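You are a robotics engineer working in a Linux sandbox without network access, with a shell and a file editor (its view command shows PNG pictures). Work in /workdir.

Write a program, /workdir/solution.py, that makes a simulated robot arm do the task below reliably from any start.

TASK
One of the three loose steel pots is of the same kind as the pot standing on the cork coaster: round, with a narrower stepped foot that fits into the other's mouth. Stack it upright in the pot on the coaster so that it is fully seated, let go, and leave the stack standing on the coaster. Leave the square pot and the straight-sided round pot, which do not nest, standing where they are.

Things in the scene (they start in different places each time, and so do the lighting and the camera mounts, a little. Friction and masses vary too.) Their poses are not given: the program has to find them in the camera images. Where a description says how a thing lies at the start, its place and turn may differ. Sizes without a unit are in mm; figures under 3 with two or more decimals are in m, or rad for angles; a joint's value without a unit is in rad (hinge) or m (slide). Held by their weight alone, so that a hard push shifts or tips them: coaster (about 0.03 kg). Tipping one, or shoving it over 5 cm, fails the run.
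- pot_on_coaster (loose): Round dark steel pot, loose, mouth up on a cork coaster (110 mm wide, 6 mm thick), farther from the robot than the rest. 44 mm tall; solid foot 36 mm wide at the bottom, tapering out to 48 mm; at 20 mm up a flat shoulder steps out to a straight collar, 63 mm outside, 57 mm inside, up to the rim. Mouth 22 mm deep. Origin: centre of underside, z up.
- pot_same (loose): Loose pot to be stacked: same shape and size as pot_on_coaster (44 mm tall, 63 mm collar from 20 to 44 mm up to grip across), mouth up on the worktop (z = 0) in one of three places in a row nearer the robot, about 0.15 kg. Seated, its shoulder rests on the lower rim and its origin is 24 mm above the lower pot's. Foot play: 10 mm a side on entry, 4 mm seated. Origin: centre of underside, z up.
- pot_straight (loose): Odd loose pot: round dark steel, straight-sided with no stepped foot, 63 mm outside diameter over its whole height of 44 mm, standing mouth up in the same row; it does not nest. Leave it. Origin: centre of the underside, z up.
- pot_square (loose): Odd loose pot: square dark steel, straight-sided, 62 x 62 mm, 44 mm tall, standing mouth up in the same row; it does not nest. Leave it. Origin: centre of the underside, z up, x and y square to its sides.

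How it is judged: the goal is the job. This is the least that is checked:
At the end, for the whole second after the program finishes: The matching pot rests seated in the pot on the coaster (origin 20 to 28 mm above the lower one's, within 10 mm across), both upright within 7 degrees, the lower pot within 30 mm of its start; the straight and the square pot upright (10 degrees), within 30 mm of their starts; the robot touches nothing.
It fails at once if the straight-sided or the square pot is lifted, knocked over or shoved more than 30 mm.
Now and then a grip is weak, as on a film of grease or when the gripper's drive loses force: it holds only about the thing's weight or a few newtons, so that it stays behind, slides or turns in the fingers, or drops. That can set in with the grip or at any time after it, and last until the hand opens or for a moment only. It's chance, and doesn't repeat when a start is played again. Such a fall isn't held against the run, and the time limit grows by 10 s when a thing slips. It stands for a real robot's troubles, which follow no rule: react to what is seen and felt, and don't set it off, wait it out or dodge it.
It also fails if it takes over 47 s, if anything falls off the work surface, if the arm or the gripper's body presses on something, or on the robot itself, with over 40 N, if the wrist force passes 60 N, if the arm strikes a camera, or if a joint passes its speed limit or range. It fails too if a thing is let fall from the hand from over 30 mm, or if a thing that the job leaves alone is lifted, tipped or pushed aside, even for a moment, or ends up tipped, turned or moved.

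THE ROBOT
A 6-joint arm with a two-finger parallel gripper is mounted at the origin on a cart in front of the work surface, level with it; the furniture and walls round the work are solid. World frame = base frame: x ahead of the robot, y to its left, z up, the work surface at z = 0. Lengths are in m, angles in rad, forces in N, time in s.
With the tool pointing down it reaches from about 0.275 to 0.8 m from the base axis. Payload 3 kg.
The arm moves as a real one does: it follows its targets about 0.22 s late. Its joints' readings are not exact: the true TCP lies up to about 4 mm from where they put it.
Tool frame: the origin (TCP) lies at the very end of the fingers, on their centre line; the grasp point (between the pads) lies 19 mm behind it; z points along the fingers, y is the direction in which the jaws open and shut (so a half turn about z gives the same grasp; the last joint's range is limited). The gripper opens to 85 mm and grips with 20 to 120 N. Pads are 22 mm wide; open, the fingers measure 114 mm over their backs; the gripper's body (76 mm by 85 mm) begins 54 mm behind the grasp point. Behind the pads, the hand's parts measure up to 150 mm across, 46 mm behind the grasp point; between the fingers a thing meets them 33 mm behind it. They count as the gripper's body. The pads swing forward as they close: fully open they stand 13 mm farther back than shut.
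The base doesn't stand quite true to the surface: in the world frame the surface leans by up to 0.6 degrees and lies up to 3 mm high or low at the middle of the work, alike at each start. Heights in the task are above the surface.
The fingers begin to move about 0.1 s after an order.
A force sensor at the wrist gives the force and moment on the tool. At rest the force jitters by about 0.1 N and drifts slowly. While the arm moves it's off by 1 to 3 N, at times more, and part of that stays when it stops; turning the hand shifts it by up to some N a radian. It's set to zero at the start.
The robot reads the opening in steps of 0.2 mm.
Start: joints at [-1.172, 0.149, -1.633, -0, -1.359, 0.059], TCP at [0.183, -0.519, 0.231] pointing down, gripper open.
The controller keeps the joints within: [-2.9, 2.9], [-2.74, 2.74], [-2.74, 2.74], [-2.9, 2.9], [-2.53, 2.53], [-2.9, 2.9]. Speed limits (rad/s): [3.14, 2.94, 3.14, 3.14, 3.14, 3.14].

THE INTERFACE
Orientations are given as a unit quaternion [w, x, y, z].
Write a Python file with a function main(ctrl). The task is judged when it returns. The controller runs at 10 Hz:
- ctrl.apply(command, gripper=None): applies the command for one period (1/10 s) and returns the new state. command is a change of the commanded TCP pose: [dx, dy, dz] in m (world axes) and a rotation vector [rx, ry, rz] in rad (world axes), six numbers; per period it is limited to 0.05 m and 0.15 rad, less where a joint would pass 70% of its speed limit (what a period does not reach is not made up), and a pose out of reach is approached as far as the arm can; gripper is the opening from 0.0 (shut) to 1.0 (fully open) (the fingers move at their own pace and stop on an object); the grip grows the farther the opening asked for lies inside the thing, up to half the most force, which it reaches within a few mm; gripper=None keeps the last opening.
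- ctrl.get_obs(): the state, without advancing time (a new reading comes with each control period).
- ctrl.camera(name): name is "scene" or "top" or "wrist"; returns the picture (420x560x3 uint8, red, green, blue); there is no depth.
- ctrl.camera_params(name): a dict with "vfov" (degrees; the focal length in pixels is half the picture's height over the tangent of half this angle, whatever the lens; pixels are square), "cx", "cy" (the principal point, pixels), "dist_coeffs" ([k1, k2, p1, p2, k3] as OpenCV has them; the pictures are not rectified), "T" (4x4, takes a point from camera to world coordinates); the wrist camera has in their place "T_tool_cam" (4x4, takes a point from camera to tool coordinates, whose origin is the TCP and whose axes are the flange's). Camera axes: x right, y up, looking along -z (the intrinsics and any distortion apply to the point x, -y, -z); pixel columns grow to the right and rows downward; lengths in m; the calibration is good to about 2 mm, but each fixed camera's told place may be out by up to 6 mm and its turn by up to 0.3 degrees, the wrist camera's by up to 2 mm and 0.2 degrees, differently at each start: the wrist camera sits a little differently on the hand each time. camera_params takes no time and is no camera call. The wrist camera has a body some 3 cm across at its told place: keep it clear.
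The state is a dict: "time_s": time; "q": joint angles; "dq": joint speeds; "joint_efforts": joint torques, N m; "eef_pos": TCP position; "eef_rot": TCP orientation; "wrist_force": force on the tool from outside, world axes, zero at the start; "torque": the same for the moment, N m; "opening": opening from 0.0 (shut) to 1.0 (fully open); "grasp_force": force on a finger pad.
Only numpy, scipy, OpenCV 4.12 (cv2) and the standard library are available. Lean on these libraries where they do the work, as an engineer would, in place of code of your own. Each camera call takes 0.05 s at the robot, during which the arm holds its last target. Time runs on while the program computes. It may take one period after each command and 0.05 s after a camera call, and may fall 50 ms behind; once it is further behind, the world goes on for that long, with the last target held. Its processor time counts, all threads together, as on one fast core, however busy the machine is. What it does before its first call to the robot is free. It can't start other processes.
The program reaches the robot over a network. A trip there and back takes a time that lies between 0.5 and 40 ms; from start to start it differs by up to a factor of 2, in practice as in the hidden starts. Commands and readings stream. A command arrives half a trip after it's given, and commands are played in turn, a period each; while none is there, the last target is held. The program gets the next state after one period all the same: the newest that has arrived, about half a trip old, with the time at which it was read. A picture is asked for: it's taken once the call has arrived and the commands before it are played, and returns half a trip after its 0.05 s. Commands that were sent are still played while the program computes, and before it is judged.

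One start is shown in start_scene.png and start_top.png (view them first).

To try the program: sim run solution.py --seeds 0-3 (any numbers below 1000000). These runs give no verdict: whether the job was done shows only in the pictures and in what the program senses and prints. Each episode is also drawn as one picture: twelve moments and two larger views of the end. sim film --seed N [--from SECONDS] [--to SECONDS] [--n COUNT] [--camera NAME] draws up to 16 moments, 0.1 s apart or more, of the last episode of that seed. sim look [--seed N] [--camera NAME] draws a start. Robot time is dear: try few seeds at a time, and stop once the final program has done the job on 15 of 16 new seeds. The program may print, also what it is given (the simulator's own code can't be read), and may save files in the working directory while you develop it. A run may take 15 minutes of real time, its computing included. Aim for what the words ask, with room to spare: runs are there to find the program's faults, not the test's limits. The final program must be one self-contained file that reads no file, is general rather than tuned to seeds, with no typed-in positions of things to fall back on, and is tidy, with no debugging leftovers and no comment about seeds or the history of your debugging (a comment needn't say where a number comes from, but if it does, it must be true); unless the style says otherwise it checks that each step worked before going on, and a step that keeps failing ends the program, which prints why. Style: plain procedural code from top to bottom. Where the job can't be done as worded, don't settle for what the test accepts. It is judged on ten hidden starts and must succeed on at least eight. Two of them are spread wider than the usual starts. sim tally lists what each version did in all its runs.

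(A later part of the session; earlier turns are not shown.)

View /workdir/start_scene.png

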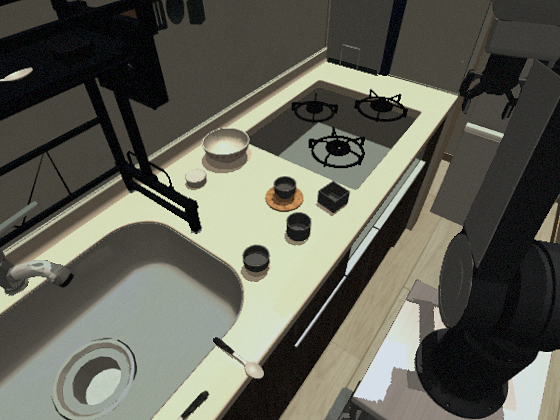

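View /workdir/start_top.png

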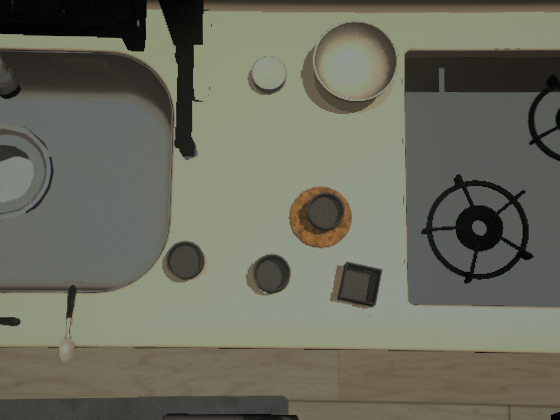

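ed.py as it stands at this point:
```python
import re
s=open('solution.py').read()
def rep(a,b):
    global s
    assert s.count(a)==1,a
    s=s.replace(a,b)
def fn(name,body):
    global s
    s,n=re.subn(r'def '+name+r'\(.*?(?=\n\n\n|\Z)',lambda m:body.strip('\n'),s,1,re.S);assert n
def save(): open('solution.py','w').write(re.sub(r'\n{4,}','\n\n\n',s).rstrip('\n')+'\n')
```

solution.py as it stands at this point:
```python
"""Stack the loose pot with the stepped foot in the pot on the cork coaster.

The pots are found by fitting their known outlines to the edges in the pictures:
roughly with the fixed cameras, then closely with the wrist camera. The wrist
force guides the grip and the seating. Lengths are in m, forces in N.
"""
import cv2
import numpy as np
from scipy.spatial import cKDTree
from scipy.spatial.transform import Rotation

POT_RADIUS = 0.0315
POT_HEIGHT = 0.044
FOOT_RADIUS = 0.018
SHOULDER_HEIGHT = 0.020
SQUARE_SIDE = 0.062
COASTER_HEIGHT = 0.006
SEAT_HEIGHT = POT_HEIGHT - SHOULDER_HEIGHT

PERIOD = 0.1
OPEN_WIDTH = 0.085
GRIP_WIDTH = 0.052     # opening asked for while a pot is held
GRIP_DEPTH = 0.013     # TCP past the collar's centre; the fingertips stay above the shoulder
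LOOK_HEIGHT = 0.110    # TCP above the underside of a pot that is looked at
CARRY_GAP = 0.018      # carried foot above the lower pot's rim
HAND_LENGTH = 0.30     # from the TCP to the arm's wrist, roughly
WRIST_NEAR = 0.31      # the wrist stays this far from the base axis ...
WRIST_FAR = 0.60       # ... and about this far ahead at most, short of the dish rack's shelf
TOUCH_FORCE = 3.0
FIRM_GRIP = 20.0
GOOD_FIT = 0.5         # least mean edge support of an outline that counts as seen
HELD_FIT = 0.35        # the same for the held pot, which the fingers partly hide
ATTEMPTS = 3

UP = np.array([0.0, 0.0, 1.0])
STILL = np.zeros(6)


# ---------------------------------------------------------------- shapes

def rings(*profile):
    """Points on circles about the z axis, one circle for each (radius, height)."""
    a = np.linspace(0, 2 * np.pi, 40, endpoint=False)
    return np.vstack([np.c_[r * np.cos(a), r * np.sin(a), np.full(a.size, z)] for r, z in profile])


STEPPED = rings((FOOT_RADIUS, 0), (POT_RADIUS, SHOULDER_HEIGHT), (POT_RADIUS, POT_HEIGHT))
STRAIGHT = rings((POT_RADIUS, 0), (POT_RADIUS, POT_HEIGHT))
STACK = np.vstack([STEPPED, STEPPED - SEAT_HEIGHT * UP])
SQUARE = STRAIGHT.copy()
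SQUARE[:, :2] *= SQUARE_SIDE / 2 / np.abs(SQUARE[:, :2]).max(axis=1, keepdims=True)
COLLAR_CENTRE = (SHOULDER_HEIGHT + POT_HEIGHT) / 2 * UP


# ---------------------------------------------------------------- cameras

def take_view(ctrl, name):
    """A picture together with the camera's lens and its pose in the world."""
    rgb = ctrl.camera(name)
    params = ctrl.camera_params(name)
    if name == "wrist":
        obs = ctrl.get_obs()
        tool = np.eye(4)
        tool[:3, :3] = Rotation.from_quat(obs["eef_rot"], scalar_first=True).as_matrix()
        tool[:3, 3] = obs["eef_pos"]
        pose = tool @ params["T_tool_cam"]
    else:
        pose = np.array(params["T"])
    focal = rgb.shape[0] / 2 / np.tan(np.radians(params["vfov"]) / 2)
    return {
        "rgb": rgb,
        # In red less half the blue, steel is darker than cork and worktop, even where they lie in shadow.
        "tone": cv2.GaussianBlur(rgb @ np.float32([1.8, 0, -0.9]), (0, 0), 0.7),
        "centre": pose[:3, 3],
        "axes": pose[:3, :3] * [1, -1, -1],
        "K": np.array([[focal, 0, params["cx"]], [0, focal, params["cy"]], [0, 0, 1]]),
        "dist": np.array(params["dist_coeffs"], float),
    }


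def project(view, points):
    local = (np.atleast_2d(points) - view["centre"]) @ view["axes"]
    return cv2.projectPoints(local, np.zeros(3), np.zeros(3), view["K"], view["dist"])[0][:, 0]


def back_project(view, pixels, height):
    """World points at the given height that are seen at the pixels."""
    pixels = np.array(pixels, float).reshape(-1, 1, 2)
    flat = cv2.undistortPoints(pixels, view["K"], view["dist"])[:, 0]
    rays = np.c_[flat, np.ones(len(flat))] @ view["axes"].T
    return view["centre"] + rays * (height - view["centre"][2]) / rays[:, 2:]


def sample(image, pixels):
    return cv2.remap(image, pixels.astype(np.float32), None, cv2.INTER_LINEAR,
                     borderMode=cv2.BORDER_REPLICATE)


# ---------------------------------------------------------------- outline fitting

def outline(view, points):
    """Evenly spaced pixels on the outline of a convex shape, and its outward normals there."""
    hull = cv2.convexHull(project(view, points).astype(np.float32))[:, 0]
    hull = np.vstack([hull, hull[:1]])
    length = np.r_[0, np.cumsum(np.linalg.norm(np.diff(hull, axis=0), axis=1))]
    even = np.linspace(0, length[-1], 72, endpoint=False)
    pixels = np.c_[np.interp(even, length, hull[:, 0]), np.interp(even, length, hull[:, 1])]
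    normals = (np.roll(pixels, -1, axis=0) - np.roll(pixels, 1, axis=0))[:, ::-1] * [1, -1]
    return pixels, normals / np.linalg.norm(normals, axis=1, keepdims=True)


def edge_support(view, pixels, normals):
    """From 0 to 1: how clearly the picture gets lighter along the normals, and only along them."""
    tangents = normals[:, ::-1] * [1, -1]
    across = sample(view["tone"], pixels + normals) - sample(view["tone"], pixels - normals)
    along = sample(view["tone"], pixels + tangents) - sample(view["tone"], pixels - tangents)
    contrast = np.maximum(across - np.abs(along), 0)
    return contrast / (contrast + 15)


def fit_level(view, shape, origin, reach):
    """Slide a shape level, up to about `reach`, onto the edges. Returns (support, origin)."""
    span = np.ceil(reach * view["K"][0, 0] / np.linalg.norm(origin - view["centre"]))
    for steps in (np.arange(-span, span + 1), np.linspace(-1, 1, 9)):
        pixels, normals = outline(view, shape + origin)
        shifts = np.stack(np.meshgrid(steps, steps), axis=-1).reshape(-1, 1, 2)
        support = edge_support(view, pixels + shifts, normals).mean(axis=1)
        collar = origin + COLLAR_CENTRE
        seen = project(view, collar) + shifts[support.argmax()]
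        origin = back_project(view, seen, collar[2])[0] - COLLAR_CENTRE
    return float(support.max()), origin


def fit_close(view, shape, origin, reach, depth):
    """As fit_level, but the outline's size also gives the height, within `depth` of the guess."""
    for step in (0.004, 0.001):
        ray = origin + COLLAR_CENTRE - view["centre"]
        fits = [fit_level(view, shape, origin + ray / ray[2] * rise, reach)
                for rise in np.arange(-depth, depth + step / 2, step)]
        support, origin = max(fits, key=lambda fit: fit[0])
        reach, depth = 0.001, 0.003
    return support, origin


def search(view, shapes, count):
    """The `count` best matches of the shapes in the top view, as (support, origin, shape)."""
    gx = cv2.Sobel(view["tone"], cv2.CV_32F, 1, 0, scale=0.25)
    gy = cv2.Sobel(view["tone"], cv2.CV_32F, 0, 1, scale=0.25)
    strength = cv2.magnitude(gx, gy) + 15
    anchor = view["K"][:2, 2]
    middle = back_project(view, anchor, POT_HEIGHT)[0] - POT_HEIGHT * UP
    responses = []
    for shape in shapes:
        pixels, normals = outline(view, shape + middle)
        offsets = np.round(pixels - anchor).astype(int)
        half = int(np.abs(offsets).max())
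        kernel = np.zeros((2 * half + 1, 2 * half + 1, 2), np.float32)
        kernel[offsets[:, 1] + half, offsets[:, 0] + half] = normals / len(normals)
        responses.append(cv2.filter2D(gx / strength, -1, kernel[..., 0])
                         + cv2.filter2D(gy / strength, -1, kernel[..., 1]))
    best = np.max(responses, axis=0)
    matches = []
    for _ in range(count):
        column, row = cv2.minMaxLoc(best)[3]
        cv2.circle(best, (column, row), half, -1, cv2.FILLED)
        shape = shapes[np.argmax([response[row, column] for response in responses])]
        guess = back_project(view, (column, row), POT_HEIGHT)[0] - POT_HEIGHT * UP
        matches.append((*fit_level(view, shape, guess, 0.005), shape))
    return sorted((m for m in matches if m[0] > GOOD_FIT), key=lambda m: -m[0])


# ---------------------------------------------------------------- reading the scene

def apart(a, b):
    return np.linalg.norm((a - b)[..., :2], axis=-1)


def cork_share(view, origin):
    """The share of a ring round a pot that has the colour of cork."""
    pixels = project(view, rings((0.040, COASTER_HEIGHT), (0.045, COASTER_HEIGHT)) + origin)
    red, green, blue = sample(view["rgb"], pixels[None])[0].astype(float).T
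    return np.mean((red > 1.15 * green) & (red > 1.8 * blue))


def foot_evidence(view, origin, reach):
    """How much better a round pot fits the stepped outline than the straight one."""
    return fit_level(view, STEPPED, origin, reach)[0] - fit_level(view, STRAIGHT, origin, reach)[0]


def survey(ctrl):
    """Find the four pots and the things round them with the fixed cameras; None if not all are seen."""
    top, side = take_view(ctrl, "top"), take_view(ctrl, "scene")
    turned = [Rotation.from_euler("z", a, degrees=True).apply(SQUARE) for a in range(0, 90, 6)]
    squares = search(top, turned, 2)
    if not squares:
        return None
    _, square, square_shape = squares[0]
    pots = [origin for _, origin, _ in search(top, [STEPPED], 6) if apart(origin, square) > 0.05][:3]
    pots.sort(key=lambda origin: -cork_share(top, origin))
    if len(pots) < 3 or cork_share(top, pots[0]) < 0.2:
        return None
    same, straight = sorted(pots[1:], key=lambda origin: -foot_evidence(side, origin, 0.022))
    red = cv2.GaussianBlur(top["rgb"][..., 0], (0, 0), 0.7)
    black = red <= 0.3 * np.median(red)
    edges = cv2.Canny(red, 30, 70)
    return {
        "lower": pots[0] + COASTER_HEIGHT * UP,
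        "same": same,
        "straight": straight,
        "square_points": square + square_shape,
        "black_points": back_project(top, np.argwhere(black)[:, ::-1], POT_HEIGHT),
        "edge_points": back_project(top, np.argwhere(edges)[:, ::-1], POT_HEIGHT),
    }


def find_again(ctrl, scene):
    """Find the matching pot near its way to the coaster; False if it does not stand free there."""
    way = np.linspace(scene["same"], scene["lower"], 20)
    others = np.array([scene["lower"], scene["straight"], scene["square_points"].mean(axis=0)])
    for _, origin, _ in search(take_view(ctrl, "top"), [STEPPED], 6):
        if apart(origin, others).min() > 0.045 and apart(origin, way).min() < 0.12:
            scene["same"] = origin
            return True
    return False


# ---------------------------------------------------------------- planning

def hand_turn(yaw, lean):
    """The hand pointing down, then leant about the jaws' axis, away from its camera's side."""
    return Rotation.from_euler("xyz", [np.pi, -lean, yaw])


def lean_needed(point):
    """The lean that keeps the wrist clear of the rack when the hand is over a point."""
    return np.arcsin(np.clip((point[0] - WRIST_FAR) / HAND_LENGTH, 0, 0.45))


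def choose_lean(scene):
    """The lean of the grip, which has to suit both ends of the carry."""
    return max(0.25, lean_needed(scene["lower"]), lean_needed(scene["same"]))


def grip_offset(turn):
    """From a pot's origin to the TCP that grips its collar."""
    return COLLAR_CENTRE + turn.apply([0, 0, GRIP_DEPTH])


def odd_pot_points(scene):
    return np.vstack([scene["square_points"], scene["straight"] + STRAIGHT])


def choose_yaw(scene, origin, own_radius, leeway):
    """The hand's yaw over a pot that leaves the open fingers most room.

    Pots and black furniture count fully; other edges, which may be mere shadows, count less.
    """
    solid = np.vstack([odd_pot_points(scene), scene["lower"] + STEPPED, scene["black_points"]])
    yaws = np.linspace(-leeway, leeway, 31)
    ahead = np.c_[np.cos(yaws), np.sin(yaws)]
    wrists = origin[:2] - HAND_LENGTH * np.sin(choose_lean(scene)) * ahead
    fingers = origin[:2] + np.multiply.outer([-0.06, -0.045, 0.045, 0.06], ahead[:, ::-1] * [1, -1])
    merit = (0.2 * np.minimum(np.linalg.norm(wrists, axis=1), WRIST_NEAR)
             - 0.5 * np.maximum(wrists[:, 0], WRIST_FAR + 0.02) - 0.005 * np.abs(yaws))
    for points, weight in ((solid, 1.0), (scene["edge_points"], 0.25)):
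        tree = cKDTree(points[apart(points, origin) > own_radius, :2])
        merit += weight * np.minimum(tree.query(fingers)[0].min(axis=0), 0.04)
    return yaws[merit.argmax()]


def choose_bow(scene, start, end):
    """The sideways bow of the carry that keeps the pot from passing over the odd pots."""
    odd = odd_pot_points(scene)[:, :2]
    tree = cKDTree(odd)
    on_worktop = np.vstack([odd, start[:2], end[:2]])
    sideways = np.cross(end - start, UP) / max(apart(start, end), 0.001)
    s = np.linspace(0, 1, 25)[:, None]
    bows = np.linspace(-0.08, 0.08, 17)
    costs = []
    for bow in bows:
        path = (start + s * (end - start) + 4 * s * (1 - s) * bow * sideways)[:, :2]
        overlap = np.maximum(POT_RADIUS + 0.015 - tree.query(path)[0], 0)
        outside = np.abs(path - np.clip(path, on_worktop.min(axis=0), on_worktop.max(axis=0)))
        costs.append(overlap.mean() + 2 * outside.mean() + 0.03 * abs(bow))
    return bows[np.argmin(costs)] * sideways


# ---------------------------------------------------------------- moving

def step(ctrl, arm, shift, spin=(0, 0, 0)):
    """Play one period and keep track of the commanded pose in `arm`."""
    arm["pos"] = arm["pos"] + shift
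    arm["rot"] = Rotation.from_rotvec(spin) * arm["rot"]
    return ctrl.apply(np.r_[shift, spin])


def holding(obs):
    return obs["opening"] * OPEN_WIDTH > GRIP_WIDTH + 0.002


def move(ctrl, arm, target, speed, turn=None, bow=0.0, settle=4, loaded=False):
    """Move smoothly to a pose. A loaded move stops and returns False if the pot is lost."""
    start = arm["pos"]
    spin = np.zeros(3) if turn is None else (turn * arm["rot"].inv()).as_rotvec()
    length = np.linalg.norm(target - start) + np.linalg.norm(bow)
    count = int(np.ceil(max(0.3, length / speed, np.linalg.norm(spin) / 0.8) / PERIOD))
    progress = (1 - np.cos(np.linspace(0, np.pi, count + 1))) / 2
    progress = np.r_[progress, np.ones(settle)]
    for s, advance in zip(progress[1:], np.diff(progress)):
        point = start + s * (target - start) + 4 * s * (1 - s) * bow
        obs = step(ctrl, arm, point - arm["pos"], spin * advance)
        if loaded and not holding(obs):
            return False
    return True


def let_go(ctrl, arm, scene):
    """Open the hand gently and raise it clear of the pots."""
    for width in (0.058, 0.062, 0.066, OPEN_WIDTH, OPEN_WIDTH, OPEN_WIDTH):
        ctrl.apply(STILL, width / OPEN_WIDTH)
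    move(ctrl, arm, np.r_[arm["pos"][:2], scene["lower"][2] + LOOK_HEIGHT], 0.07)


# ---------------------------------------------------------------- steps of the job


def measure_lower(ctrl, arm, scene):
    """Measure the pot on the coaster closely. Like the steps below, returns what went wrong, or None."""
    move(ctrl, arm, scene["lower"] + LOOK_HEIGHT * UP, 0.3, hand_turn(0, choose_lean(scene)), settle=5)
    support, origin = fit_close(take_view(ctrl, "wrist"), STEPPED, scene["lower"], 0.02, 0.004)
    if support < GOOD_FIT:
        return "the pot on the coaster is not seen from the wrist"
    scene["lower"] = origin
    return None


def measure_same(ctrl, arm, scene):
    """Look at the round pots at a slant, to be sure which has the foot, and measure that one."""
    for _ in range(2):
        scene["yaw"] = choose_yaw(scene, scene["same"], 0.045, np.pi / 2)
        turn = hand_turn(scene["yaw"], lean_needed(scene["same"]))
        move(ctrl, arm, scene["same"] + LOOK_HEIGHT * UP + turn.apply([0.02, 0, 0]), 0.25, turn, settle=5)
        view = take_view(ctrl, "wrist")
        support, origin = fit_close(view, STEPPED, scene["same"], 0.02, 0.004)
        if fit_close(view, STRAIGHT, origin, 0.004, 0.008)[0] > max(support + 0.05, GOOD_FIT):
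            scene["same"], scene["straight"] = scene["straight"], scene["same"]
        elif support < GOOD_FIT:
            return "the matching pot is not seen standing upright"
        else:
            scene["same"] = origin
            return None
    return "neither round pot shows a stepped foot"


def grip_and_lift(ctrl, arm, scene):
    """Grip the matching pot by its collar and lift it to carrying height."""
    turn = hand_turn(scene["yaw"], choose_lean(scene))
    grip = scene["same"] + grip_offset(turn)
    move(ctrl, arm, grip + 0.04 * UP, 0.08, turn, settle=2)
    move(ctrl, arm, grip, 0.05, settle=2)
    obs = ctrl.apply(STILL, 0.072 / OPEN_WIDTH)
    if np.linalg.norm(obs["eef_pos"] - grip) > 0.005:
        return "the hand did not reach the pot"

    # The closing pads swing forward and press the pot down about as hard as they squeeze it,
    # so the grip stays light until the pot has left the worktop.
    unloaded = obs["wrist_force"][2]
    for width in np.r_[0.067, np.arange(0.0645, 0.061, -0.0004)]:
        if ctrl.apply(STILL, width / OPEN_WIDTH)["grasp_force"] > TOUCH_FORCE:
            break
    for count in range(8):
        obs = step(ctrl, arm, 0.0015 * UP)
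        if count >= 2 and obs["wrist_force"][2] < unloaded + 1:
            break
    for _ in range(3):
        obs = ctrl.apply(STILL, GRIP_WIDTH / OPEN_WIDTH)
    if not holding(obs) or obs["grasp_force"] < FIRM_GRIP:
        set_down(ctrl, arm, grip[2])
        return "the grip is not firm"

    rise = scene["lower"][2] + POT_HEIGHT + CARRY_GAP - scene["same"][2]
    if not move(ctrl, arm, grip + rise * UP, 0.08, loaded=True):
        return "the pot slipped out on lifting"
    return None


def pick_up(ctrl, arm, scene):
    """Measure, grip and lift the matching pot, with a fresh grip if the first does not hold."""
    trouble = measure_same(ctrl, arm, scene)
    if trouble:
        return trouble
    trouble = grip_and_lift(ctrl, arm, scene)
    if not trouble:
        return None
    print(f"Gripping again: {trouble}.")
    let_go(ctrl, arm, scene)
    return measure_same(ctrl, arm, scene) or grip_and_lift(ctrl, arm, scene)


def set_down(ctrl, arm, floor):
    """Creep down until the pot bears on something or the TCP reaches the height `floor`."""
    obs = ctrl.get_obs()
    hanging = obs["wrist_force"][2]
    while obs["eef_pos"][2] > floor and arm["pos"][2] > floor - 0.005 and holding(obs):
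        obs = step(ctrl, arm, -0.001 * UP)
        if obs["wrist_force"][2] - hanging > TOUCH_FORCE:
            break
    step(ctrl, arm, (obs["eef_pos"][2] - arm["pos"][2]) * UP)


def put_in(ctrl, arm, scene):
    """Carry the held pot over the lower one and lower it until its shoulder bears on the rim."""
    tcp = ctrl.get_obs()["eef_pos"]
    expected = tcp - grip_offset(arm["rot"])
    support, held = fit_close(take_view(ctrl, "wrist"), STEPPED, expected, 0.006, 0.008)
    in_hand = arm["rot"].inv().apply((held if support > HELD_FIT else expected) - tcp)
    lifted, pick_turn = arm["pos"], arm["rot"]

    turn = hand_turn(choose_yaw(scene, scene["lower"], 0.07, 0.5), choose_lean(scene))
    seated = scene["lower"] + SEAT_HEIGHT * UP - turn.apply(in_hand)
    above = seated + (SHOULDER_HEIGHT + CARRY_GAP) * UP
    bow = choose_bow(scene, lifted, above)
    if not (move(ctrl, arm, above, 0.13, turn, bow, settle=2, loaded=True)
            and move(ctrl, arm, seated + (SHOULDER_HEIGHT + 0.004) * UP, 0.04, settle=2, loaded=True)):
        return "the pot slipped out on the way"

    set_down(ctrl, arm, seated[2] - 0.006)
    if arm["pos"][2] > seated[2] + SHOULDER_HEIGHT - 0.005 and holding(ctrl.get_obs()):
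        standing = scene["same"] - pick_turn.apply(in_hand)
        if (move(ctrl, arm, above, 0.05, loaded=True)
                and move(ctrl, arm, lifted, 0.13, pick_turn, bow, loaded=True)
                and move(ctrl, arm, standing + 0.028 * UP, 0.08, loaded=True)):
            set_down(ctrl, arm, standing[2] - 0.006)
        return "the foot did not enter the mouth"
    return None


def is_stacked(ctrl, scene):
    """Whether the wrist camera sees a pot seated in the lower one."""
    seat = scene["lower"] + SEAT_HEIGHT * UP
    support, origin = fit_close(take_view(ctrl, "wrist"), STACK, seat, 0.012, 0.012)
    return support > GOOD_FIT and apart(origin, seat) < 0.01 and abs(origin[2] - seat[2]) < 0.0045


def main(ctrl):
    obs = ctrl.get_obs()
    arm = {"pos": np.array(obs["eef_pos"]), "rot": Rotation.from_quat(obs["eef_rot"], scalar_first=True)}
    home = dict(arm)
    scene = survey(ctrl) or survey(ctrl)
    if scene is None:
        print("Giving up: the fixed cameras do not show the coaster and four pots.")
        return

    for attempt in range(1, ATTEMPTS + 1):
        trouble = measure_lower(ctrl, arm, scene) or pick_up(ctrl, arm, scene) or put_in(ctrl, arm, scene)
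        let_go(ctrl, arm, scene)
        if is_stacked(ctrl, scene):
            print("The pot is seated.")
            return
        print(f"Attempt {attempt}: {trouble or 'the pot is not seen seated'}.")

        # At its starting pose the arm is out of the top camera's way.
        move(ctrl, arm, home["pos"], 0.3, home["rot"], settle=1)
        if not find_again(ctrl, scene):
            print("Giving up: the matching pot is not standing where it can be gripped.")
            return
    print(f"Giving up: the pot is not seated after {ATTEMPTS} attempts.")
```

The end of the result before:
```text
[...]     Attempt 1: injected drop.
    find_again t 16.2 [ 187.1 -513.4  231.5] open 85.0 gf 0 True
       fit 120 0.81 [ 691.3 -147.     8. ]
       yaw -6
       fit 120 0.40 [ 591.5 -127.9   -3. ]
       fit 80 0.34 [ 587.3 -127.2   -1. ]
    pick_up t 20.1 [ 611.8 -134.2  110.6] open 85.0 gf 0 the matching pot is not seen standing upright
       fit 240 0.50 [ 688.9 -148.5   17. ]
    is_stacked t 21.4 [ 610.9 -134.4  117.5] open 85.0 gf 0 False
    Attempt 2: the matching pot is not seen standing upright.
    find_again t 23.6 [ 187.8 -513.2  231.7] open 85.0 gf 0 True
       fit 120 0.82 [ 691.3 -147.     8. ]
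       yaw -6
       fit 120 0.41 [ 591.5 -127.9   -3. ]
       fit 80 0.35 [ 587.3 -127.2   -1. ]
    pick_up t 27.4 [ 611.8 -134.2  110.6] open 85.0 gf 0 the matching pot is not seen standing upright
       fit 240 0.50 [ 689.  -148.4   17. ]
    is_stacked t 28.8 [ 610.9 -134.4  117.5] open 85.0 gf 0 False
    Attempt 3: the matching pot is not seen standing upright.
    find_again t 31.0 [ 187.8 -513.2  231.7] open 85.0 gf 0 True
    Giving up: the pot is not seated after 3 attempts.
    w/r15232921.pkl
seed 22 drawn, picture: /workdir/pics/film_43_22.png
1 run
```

```bash
cd /workdir; python3 - <<'E'
import pickle,cv2,numpy as np
L,I=pickle.load(open('w/r15232921.pkl','rb'));print([i[0] for i in I])
L2,I2=pickle.load(open('w/r15192976.pkl','rb'))
J=[I[k][2][...,::-1] for k in (5,6,8)]+[I2[k][2][...,::-1] for k in (8,9,10)]
cv2.imwrite('m1.png',np.vstack([np.hstack(J[:3]),np.hstack(J[3:])]))
E
```

View /workdir/m1.png

```text
['top', 'scene', 'wrist', 'wrist', 'wrist', 'top', 'wrist', 'wrist', 'wrist', 'top', 'wrist', 'wrist', 'wrist', 'top']
Traceback (most recent call last):
  File "<stdin>", line 4, in <module>
IndexError: list index out of range
```

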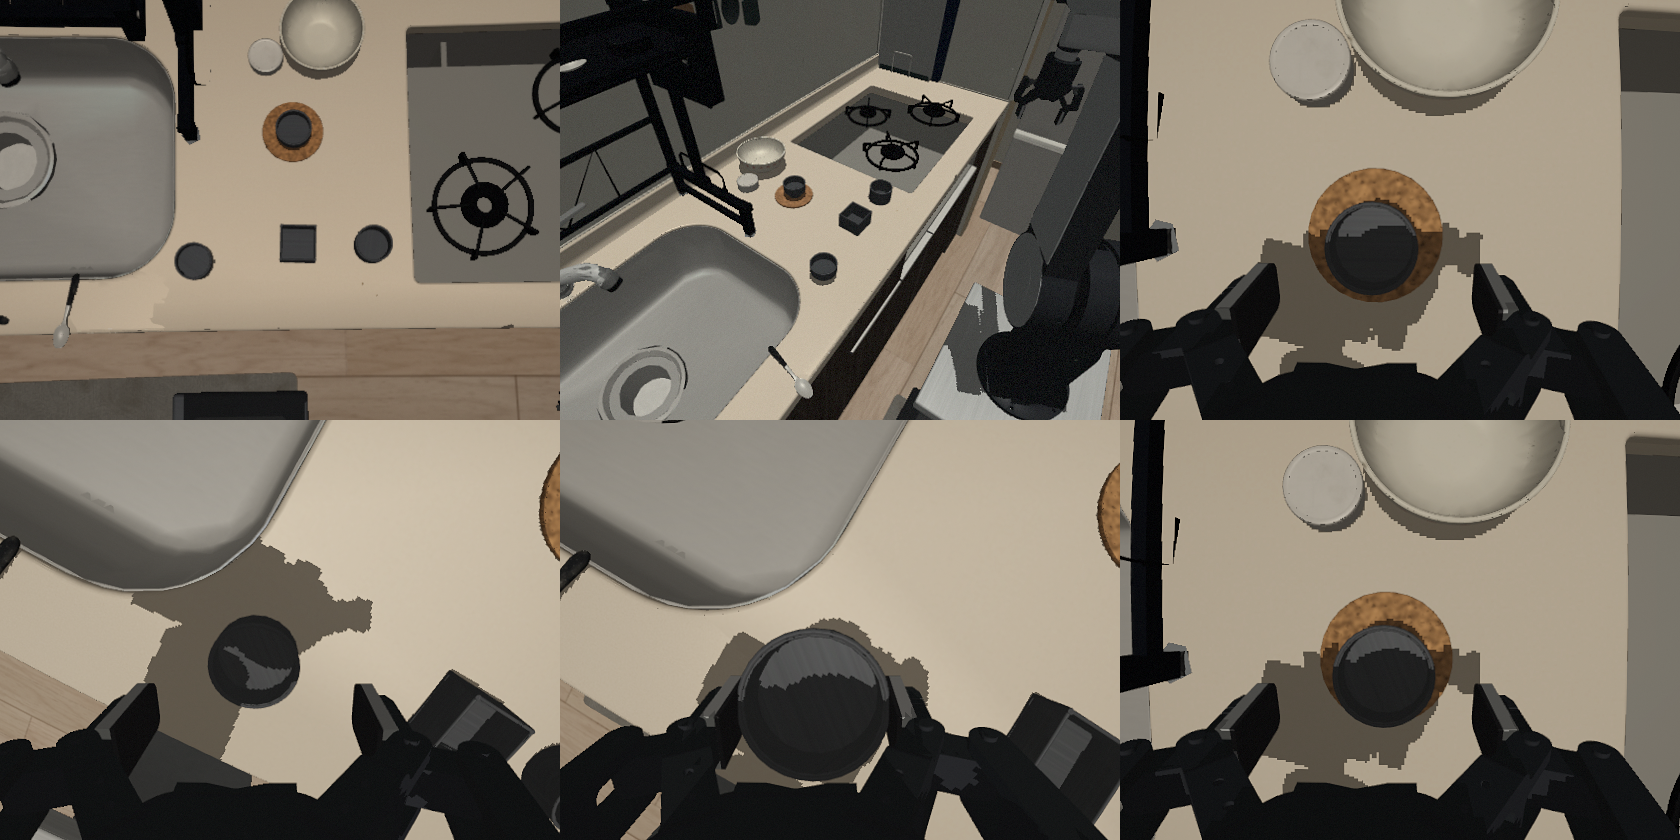

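```bash
cd /workdir; python3 - <<'E'
import pickle,cv2,numpy as np
L,I=pickle.load(open('w/r15232921.pkl','rb'))
L2,I2=pickle.load(open('w/r15192976.pkl','rb'))
J=[I[k][2][...,::-1] for k in (5,6,7)]+[I2[k][2][...,::-1] for k in (7,8,9)]
cv2.imwrite('m1.png',np.vstack([np.hstack(J[:3]),np.hstack(J[3:])]))
E
```

View /workdir/m1.png

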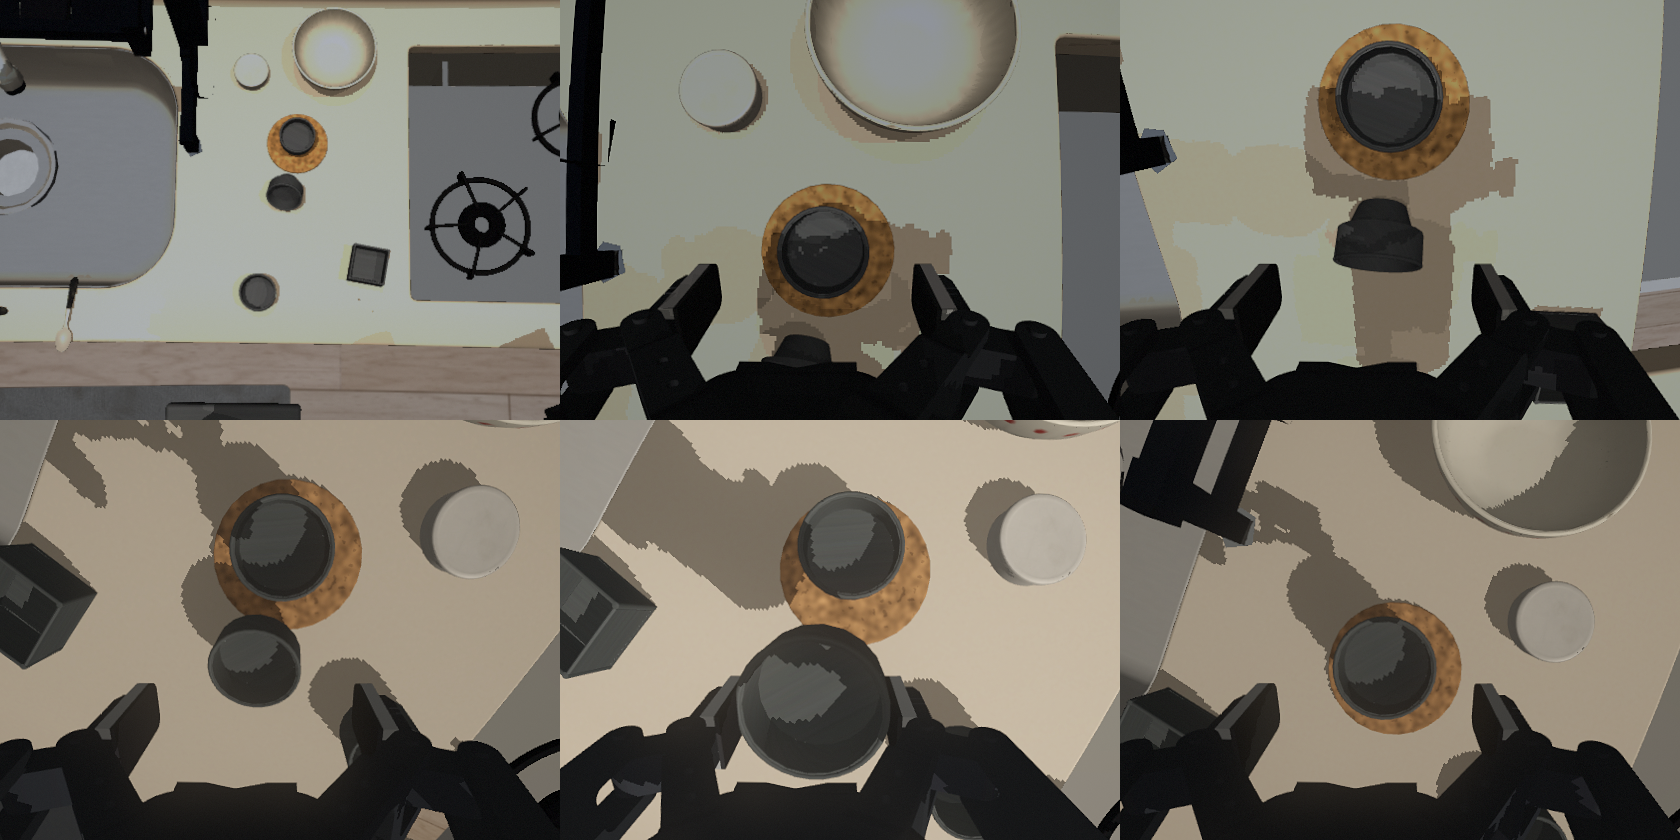

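```bash
cd /workdir; cat > e4.py <<'E'
from ed import *
rep('''    return support > GOOD_FIT and apart(origin, seat) < 0.01 and abs(origin[2] - seat[2]) < 0.0045
''','''    if support < GOOD_FIT or apart(origin, seat) > 0.01 or abs(origin[2] - seat[2]) > 0.0045:
        return False
    print(f"The pot is seated {1000 * (origin[2] - scene['lower'][2]):.0f} mm above the lower one, "
          f"{1000 * apart(origin, seat):.1f} mm off centre.")
    return True
''')
rep('''            print("The pot is seated.")
''','')
save()
E
python3 e4.py; sed -n '175,420p' solution.py; sim run solution.py --seeds 100-107
```

```text
    return np.linalg.norm((a - b)[..., :2], axis=-1)


def cork_share(view, origin):
    """The share of a ring round a pot that has the colour of cork."""
    pixels = project(view, rings((0.040, COASTER_HEIGHT), (0.045, COASTER_HEIGHT)) + origin)
    red, green, blue = sample(view["rgb"], pixels[None])[0].astype(float).T
    return np.mean((red > 1.15 * green) & (red > 1.8 * blue))


def foot_evidence(view, origin, reach):
    """How much better a round pot fits the stepped outline than the straight one."""
    return fit_level(view, STEPPED, origin, reach)[0] - fit_level(view, STRAIGHT, origin, reach)[0]


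def survey(ctrl):
    """Find the four pots and the things round them with the fixed cameras; None if not all are seen."""
    top, side = take_view(ctrl, "top"), take_view(ctrl, "scene")
    turned = [Rotation.from_euler("z", a, degrees=True).apply(SQUARE) for a in range(0, 90, 6)]
    squares = search(top, turned, 2)
    if not squares:
        return None
    _, square, square_shape = squares[0]
    pots = [origin for _, origin, _ in search(top, [STEPPED], 6) if apart(origin, square) > 0.05][:3]
    pots.sort(key=lambda origin: -cork_share(top, origin))
    if len(pots) < 3 or cork_share(top, pots[0]) < 0.2:
        return None
    same, straight = sorted(pots[1:], key=lambda origin: -foot_evidence(side, origin, 0.022))
    red = cv2.GaussianBlur(top["rgb"][..., 0], (0, 0), 0.7)
    black = red <= 0.3 * np.median(red)
    edges = cv2.Canny(red, 30, 70)
    return {
        "lower": pots[0] + COASTER_HEIGHT * UP,
        "same": same,
        "straight": straight,
        "square_points": square + square_shape,
        "black_points": back_project(top, np.argwhere(black)[:, ::-1], POT_HEIGHT),
        "edge_points": back_project(top, np.argwhere(edges)[:, ::-1], POT_HEIGHT),
    }


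def find_again(ctrl, scene):
    """Find the matching pot near its way to the coaster; False if it does not stand free there."""
    way = np.linspace(scene["same"], scene["lower"], 20)
    others = np.array([scene["lower"], scene["straight"], scene["square_points"].mean(axis=0)])
    for _, origin, _ in search(take_view(ctrl, "top"), [STEPPED], 6):
        if apart(origin, others).min() > 0.045 and apart(origin, way).min() < 0.12:
            scene["same"] = origin
            return True
    return False


# ---------------------------------------------------------------- planning

def hand_turn(yaw, lean):
    """The hand pointing down, then leant about the jaws' axis, away from its camera's side."""
    return Rotation.from_euler("xyz", [np.pi, -lean, yaw])


def lean_needed(point):
    """The lean that keeps the wrist clear of the rack when the hand is over a point."""
    return np.arcsin(np.clip((point[0] - WRIST_FAR) / HAND_LENGTH, 0, 0.45))


def choose_lean(scene):
    """The lean of the grip, which has to suit both ends of the carry."""
    return max(0.25, lean_needed(scene["lower"]), lean_needed(scene["same"]))


def grip_offset(turn):
    """From a pot's origin to the TCP that grips its collar."""
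    return COLLAR_CENTRE + turn.apply([0, 0, GRIP_DEPTH])


def odd_pot_points(scene):
    return np.vstack([scene["square_points"], scene["straight"] + STRAIGHT])


def choose_yaw(scene, origin, own_radius, leeway):
    """The hand's yaw over a pot that leaves the open fingers most room.

    Pots and black furniture count fully; other edges, which may be mere shadows, count less.
    """
    solid = np.vstack([odd_pot_points(scene), scene["lower"] + STEPPED, scene["black_points"]])
    yaws = np.linspace(-leeway, leeway, 31)
    ahead = np.c_[np.cos(yaws), np.sin(yaws)]
    wrists = origin[:2] - HAND_LENGTH * np.sin(choose_lean(scene)) * ahead
    fingers = origin[:2] + np.multiply.outer([-0.06, -0.045, 0.045, 0.06], ahead[:, ::-1] * [1, -1])
    merit = (0.2 * np.minimum(np.linalg.norm(wrists, axis=1), WRIST_NEAR)
             - 0.5 * np.maximum(wrists[:, 0], WRIST_FAR + 0.02) - 0.005 * np.abs(yaws))
    for points, weight in ((solid, 1.0), (scene["edge_points"], 0.25)):
        tree = cKDTree(points[apart(points, origin) > own_radius, :2])
        merit += weight * np.minimum(tree.query(fingers)[0].min(axis=0), 0.04)
    return yaws[merit.argmax()]


def choose_bow(scene, start, end):
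    """The sideways bow of the carry that keeps the pot from passing over the odd pots."""
    odd = odd_pot_points(scene)[:, :2]
    tree = cKDTree(odd)
    on_worktop = np.vstack([odd, start[:2], end[:2]])
    sideways = np.cross(end - start, UP) / max(apart(start, end), 0.001)
    s = np.linspace(0, 1, 25)[:, None]
    bows = np.linspace(-0.08, 0.08, 17)
    costs = []
    for bow in bows:
        path = (start + s * (end - start) + 4 * s * (1 - s) * bow * sideways)[:, :2]
        overlap = np.maximum(POT_RADIUS + 0.015 - tree.query(path)[0], 0)
        outside = np.abs(path - np.clip(path, on_worktop.min(axis=0), on_worktop.max(axis=0)))
        costs.append(overlap.mean() + 2 * outside.mean() + 0.03 * abs(bow))
    return bows[np.argmin(costs)] * sideways


# ---------------------------------------------------------------- moving

def step(ctrl, arm, shift, spin=(0, 0, 0)):
    """Play one period and keep track of the commanded pose in `arm`."""
    arm["pos"] = arm["pos"] + shift
    arm["rot"] = Rotation.from_rotvec(spin) * arm["rot"]
    return ctrl.apply(np.r_[shift, spin])


def holding(obs):
    return obs["opening"] * OPEN_WIDTH > GRIP_WIDTH + 0.002


def move(ctrl, arm, target, speed, turn=None, bow=0.0, settle=4, loaded=False):
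    """Move smoothly to a pose. A loaded move stops and returns False if the pot is lost."""
    start = arm["pos"]
    spin = np.zeros(3) if turn is None else (turn * arm["rot"].inv()).as_rotvec()
    length = np.linalg.norm(target - start) + np.linalg.norm(bow)
    count = int(np.ceil(max(0.3, length / speed, np.linalg.norm(spin) / 0.8) / PERIOD))
    progress = (1 - np.cos(np.linspace(0, np.pi, count + 1))) / 2
    progress = np.r_[progress, np.ones(settle)]
    for s, advance in zip(progress[1:], np.diff(progress)):
        point = start + s * (target - start) + 4 * s * (1 - s) * bow
        obs = step(ctrl, arm, point - arm["pos"], spin * advance)
        if loaded and not holding(obs):
            return False
    return True


def let_go(ctrl, arm, scene):
    """Open the hand gently and raise it clear of the pots."""
    for width in (0.058, 0.062, 0.066, OPEN_WIDTH, OPEN_WIDTH, OPEN_WIDTH):
        ctrl.apply(STILL, width / OPEN_WIDTH)
    move(ctrl, arm, np.r_[arm["pos"][:2], scene["lower"][2] + LOOK_HEIGHT], 0.07)


# ---------------------------------------------------------------- steps of the job


def measure_lower(ctrl, arm, scene):
    """Measure the pot on the coaster closely. Like the steps below, returns what went wrong, or None."""
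    move(ctrl, arm, scene["lower"] + LOOK_HEIGHT * UP, 0.3, hand_turn(0, choose_lean(scene)), settle=5)
    support, origin = fit_close(take_view(ctrl, "wrist"), STEPPED, scene["lower"], 0.02, 0.004)
    if support < GOOD_FIT:
        return "the pot on the coaster is not seen from the wrist"
    scene["lower"] = origin
    return None


def measure_same(ctrl, arm, scene):
    """Look at the round pots at a slant, to be sure which has the foot, and measure that one."""
    for _ in range(2):
        scene["yaw"] = choose_yaw(scene, scene["same"], 0.045, np.pi / 2)
        turn = hand_turn(scene["yaw"], lean_needed(scene["same"]))
        move(ctrl, arm, scene["same"] + LOOK_HEIGHT * UP + turn.apply([0.02, 0, 0]), 0.25, turn, settle=5)
        view = take_view(ctrl, "wrist")
        support, origin = fit_close(view, STEPPED, scene["same"], 0.02, 0.004)
        if fit_close(view, STRAIGHT, origin, 0.004, 0.008)[0] > max(support + 0.05, GOOD_FIT):
            scene["same"], scene["straight"] = scene["straight"], scene["same"]
        elif support < GOOD_FIT:
            return "the matching pot is not seen standing upright"
        else:
            scene["same"] = origin
            return None
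    return "neither round pot shows a stepped foot"


def grip_and_lift(ctrl, arm, scene):
    """Grip the matching pot by its collar and lift it to carrying height."""
    turn = hand_turn(scene["yaw"], choose_lean(scene))
    grip = scene["same"] + grip_offset(turn)
    move(ctrl, arm, grip + 0.04 * UP, 0.08, turn, settle=2)
    move(ctrl, arm, grip, 0.05, settle=2)
    obs = ctrl.apply(STILL, 0.072 / OPEN_WIDTH)
    if np.linalg.norm(obs["eef_pos"] - grip) > 0.005:
        return "the hand did not reach the pot"

    # The closing pads swing forward and press the pot down about as hard as they squeeze it,
    # so the grip stays light until the pot has left the worktop.
    unloaded = obs["wrist_force"][2]
    for width in np.r_[0.067, np.arange(0.0645, 0.061, -0.0004)]:
        if ctrl.apply(STILL, width / OPEN_WIDTH)["grasp_force"] > TOUCH_FORCE:
            break
    for count in range(8):
        obs = step(ctrl, arm, 0.0015 * UP)
        if count >= 2 and obs["wrist_force"][2] < unloaded + 1:
            break
    for _ in range(3):
        obs = ctrl.apply(STILL, GRIP_WIDTH / OPEN_WIDTH)
    if not holding(obs) or obs["grasp_force"] < FIRM_GRIP:
        set_down(ctrl, arm, grip[2])
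        return "the grip is not firm"

    rise = scene["lower"][2] + POT_HEIGHT + CARRY_GAP - scene["same"][2]
    if not move(ctrl, arm, grip + rise * UP, 0.08, loaded=True):
        return "the pot slipped out on lifting"
    return None


def pick_up(ctrl, arm, scene):
    """Measure, grip and lift the matching pot, with a fresh grip if the first does not hold."""
    trouble = measure_same(ctrl, arm, scene)
    if trouble:
        return trouble
    trouble = grip_and_lift(ctrl, arm, scene)
    if not trouble:
        return None
    print(f"Gripping again: {trouble}.")
    let_go(ctrl, arm, scene)
    return measure_same(ctrl, arm, scene) or grip_and_lift(ctrl, arm, scene)


def set_down(ctrl, arm, floor):
    """Creep down until the pot bears on something or the TCP reaches the height `floor`."""
    obs = ctrl.get_obs()
    hanging = obs["wrist_force"][2]
    while obs["eef_pos"][2] > floor and arm["pos"][2] > floor - 0.005 and holding(obs):
        obs = step(ctrl, arm, -0.001 * UP)
        if obs["wrist_force"][2] - hanging > TOUCH_FORCE:
            break
    step(ctrl, arm, (obs["eef_pos"][2] - arm["pos"][2]) * UP)


def put_in(ctrl, arm, scene):
    """Carry the held pot over the lower one and lower it until its shoulder bears on the rim."""
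    tcp = ctrl.get_obs()["eef_pos"]
    expected = tcp - grip_offset(arm["rot"])
    support, held = fit_close(take_view(ctrl, "wrist"), STEPPED, expected, 0.006, 0.008)
    in_hand = arm["rot"].inv().apply((held if support > HELD_FIT else expected) - tcp)
    lifted, pick_turn = arm["pos"], arm["rot"]

    turn = hand_turn(choose_yaw(scene, scene["lower"], 0.07, 0.5), choose_lean(scene))
    seated = scene["lower"] + SEAT_HEIGHT * UP - turn.apply(in_hand)
seed 100: ran (18.18 s, 0.38 s of it while the program computed)
  peaks (forces smoothed over 0.04 s; joint_speed as a share of its limit): {'wrist_N': 13.9, 'joint_speed': 0.25}
  printed:
    The pot is seated 24 mm above the lower one, 0.9 mm off centre.
seed 101: ran (20.05 s, 0.35 s of it while the program computed)
  peaks (forces smoothed over 0.04 s; joint_speed as a share of its limit): {'wrist_N': 10.43, 'joint_speed': 0.23}
  printed:
    The pot is seated 24 mm above the lower one, 0.5 mm off centre.
seed 102: ran (18.34 s, 0.35 s of it while the program computed)
  peaks (forces smoothed over 0.04 s; joint_speed as a share of its limit): {'wrist_N': 16.14, 'joint_speed': 0.32}
  printed:
    The pot is seated 23 mm above the lower one, 1.1 mm off centre.
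seed 103: ran (18.29 s, 0.4 s of it while the program computed)
  peaks (forces smoothed over 0.04 s; joint_speed as a share of its limit): {'wrist_N': 12.96, 'joint_speed': 0.25}
  printed:
    The pot is seated 24 mm above the lower one, 0.7 mm off centre.
seed 104: ran (19.47 s, 0.37 s of it while the program computed)
  peaks (forces smoothed over 0.04 s; joint_speed as a share of its limit): {'wrist_N': 18.62, 'joint_speed': 0.28}
  printed:
    The pot is seated 23 mm above the lower one, 0.8 mm off centre.
seed 105: ran (19.16 s, 0.36 s of it while the program computed)
  peaks (forces smoothed over 0.04 s; joint_speed as a share of its limit): {'wrist_N': 15.89, 'joint_speed': 0.3}
  printed:
    The pot is seated 23 mm above the lower one, 0.3 mm off centre.
seed 106: ran (17.54 s, 0.37 s of it while the program computed)
  peaks (forces smoothed over 0.04 s; joint_speed as a share of its limit): {'wrist_N': 19.14, 'joint_speed': 0.26}
  printed:
    The pot is seated 24 mm above the lower one, 0.5 mm off centre.
seed 107: ran (17.85 s, 0.38 s of it while the program computed)
  peaks (forces smoothed over 0.04 s; joint_speed as a share of its limit): {'wrist_N': 11.32, 'joint_speed': 0.25}
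  printed:
    The pot is seated 24 mm above the lower one, 1.5 mm off centre.
seed 100 drawn, picture: /workdir/pics/film_51_100.png
seed 101 drawn, picture: /workdir/pics/film_51_101.png
seed 102 drawn, picture: /workdir/pics/film_51_102.png
seed 103 drawn, picture: /workdir/pics/film_51_103.png
seed 104 drawn, picture: /workdir/pics/film_51_104.png
seed 105 drawn, picture: /workdir/pics/film_51_105.png
seed 106 drawn, picture: /workdir/pics/film_51_106.png
seed 107 drawn, picture: /workdir/pics/film_51_107.png
8 run
```

```bash
cd /workdir; sim run solution.py --seeds 108-115; python3 - <<'E'
import cv2,glob,numpy as np
J=[]
for s in range(100,116):
    im=cv2.imread(glob.glob(f'pics/film_*_{s}.png')[0])
    a=im[60:170,80:210];b=im[450+60:450+170,900+80:900+210]
    t=cv2.resize(np.hstack([a,b]),None,fx=1.9,fy=1.9,interpolation=cv2.INTER_CUBIC);cv2.putText(t,str(s),(4,200),0,.6,(0,0,255),2);J.append(t)
cv2.imwrite('m1.png',np.vstack([np.hstack(J[i:i+4]) for i in range(0,16,4)]))
E
```

View /workdir/m1.png

```text
seed 108: ran (17.94 s, 0.36 s of it while the program computed)
  peaks (forces smoothed over 0.04 s; joint_speed as a share of its limit): {'wrist_N': 13.25, 'joint_speed': 0.24}
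  printed:
    The pot is seated 26 mm above the lower one, 1.1 mm off centre.
seed 109: ran (19.56 s, 0.37 s of it while the program computed)
  peaks (forces smoothed over 0.04 s; joint_speed as a share of its limit): {'wrist_N': 12.73, 'joint_speed': 0.3}
  printed:
    The pot is seated 24 mm above the lower one, 0.5 mm off centre.
seed 110: ran (17.36 s, 0.38 s of it while the program computed)
  peaks (forces smoothed over 0.04 s; joint_speed as a share of its limit): {'wrist_N': 20.5, 'joint_speed': 0.53}
  printed:
    The pot is seated 23 mm above the lower one, 0.7 mm off centre.
seed 111: ran (18.87 s, 0.37 s of it while the program computed)
  peaks (forces smoothed over 0.04 s; joint_speed as a share of its limit): {'wrist_N': 15.5, 'joint_speed': 0.29}
  printed:
    The pot is seated 24 mm above the lower one, 0.8 mm off centre.
seed 112: ran (18.92 s, 0.32 s of it while the program computed)
  peaks (forces smoothed over 0.04 s; joint_speed as a share of its limit): {'wrist_N': 10.69, 'joint_speed': 0.41}
  printed:
    The pot is seated 23 mm above the lower one, 0.4 mm off centre.
seed 113: ran (16.64 s, 0.37 s of it while the program computed)
  peaks (forces smoothed over 0.04 s; joint_speed as a share of its limit): {'wrist_N': 15.34, 'joint_speed': 0.35}
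  printed:
    The pot is seated 24 mm above the lower one, 0.9 mm off centre.
seed 114: ran (18.14 s, 0.34 s of it while the program computed)
  peaks (forces smoothed over 0.04 s; joint_speed as a share of its limit): {'wrist_N': 18.67, 'joint_speed': 0.27}
  printed:
    The pot is seated 23 mm above the lower one, 0.8 mm off centre.
seed 115: ran (18.96 s, 0.37 s of it while the program computed)
  peaks (forces smoothed over 0.04 s; joint_speed as a share of its limit): {'wrist_N': 15.04, 'joint_speed': 0.23}
  printed:
    The pot is seated 23 mm above the lower one, 0.4 mm off centre.
seed 108 drawn, picture: /workdir/pics/film_59_108.png
seed 109 drawn, picture: /workdir/pics/film_59_109.png
seed 110 drawn, picture: /workdir/pics/film_59_110.png
seed 111 drawn, picture: /workdir/pics/film_59_111.png
seed 112 drawn, picture: /workdir/pics/film_59_112.png
seed 113 drawn, picture: /workdir/pics/film_59_113.png
seed 114 drawn, picture: /workdir/pics/film_59_114.png
seed 115 drawn, picture: /workdir/pics/film_59_115.png
8 run
```

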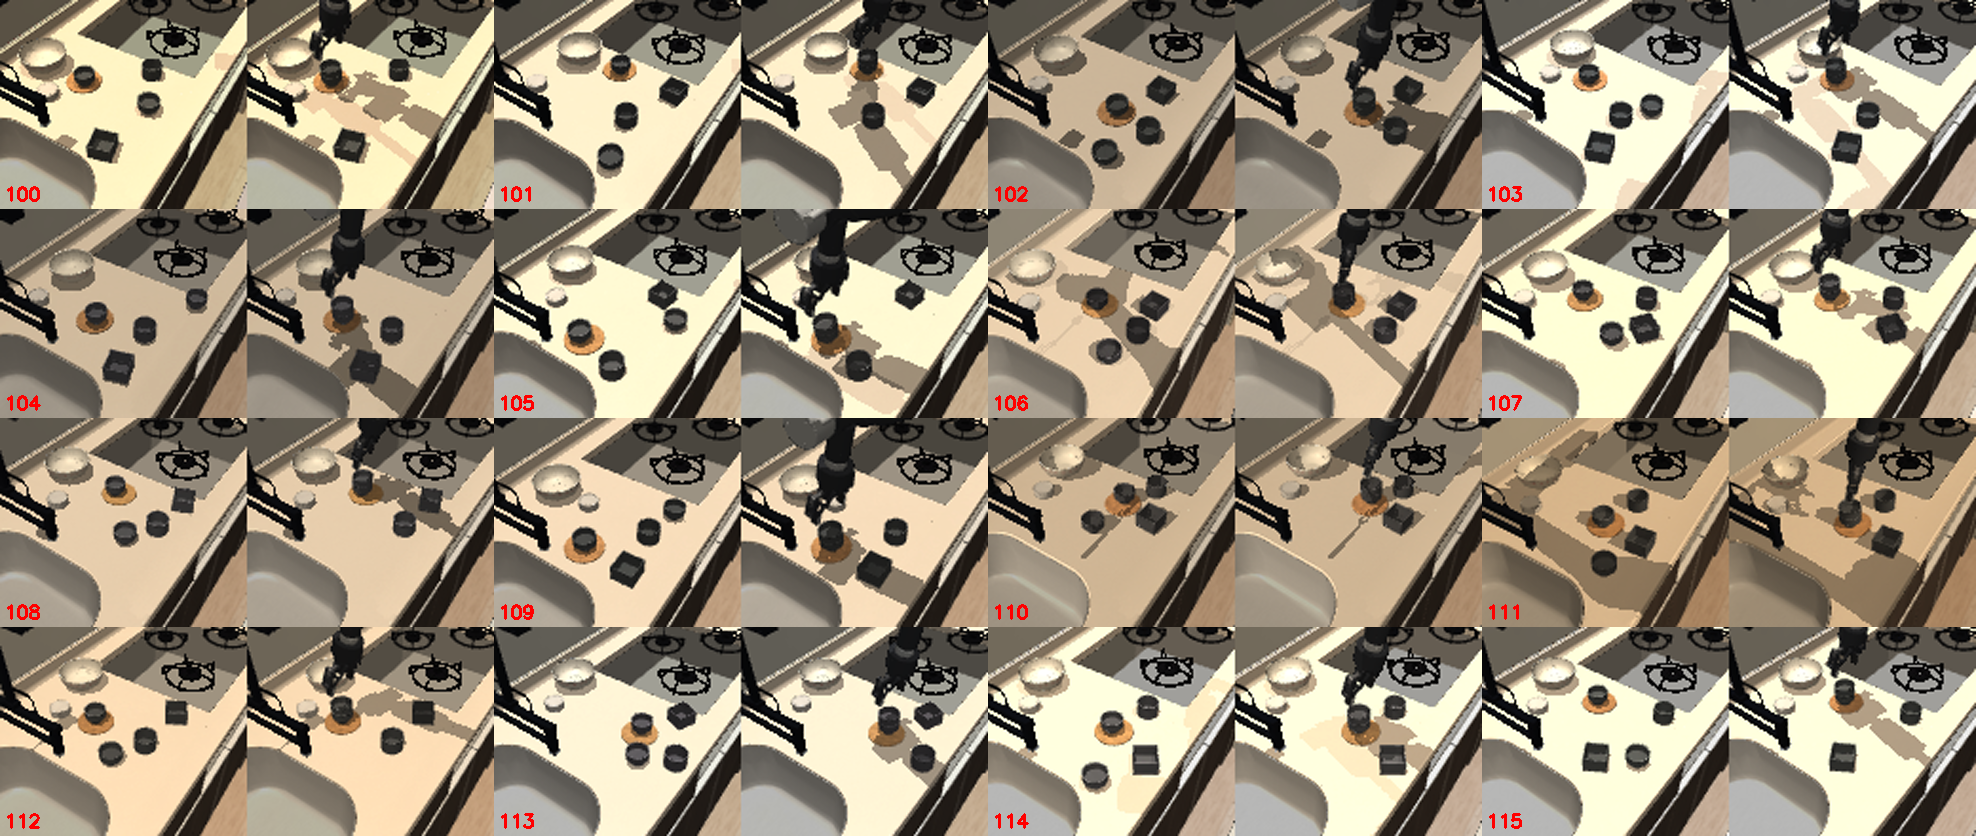

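```bash
cd /workdir; sim tally; mkdir -p dev; mv d w e[1-4].py ed.py ex.py t[0-4].py vis.py probe.py show.py dev*.py wrap.txt inj*.txt m[1-3].png dev/; rm -rf __pycache__; ls
```

```text
version 1, probe.py: 22 runs, on seeds 0-19; peak wrist force 0 N, highest fall 0 mm, largest shift of a thing to be left alone 0 mm
version 2, ex.py: 2 runs, on seeds 0-1; peak wrist force 50 N, highest fall 0 mm, largest shift of a thing to be left alone 0 mm
version 3, dev.py: 4 runs, on seeds 11-14; peak wrist force 52 N, highest fall 0 mm, largest shift of a thing to be left alone 0 mm
version 4, dev.py: 4 runs, on seeds 2-4,13; peak wrist force 16 N, highest fall 0 mm, largest shift of a thing to be left alone 0 mm
version 5, dev.py: 8 runs, on seeds 20-27; peak wrist force 24 N, highest fall 0 mm, largest shift of a thing to be left alone 0 mm
version 6, devA.py: 1 runs, on seeds 21; peak wrist force 16 N, highest fall 0 mm, largest shift of a thing to be left alone 0 mm
version 7, devB.py: 2 runs, on seeds 20,22; peak wrist force 13 N, highest fall 11 mm, largest shift of a thing to be left alone 0 mm
version 8, solution.py as it stands: 16 runs, on seeds 100-115; peak wrist force 20 N, highest fall 0 mm, largest shift of a thing to be left alone 0 mm
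dev
pics
solution.py
start_scene.png
start_top.png
```

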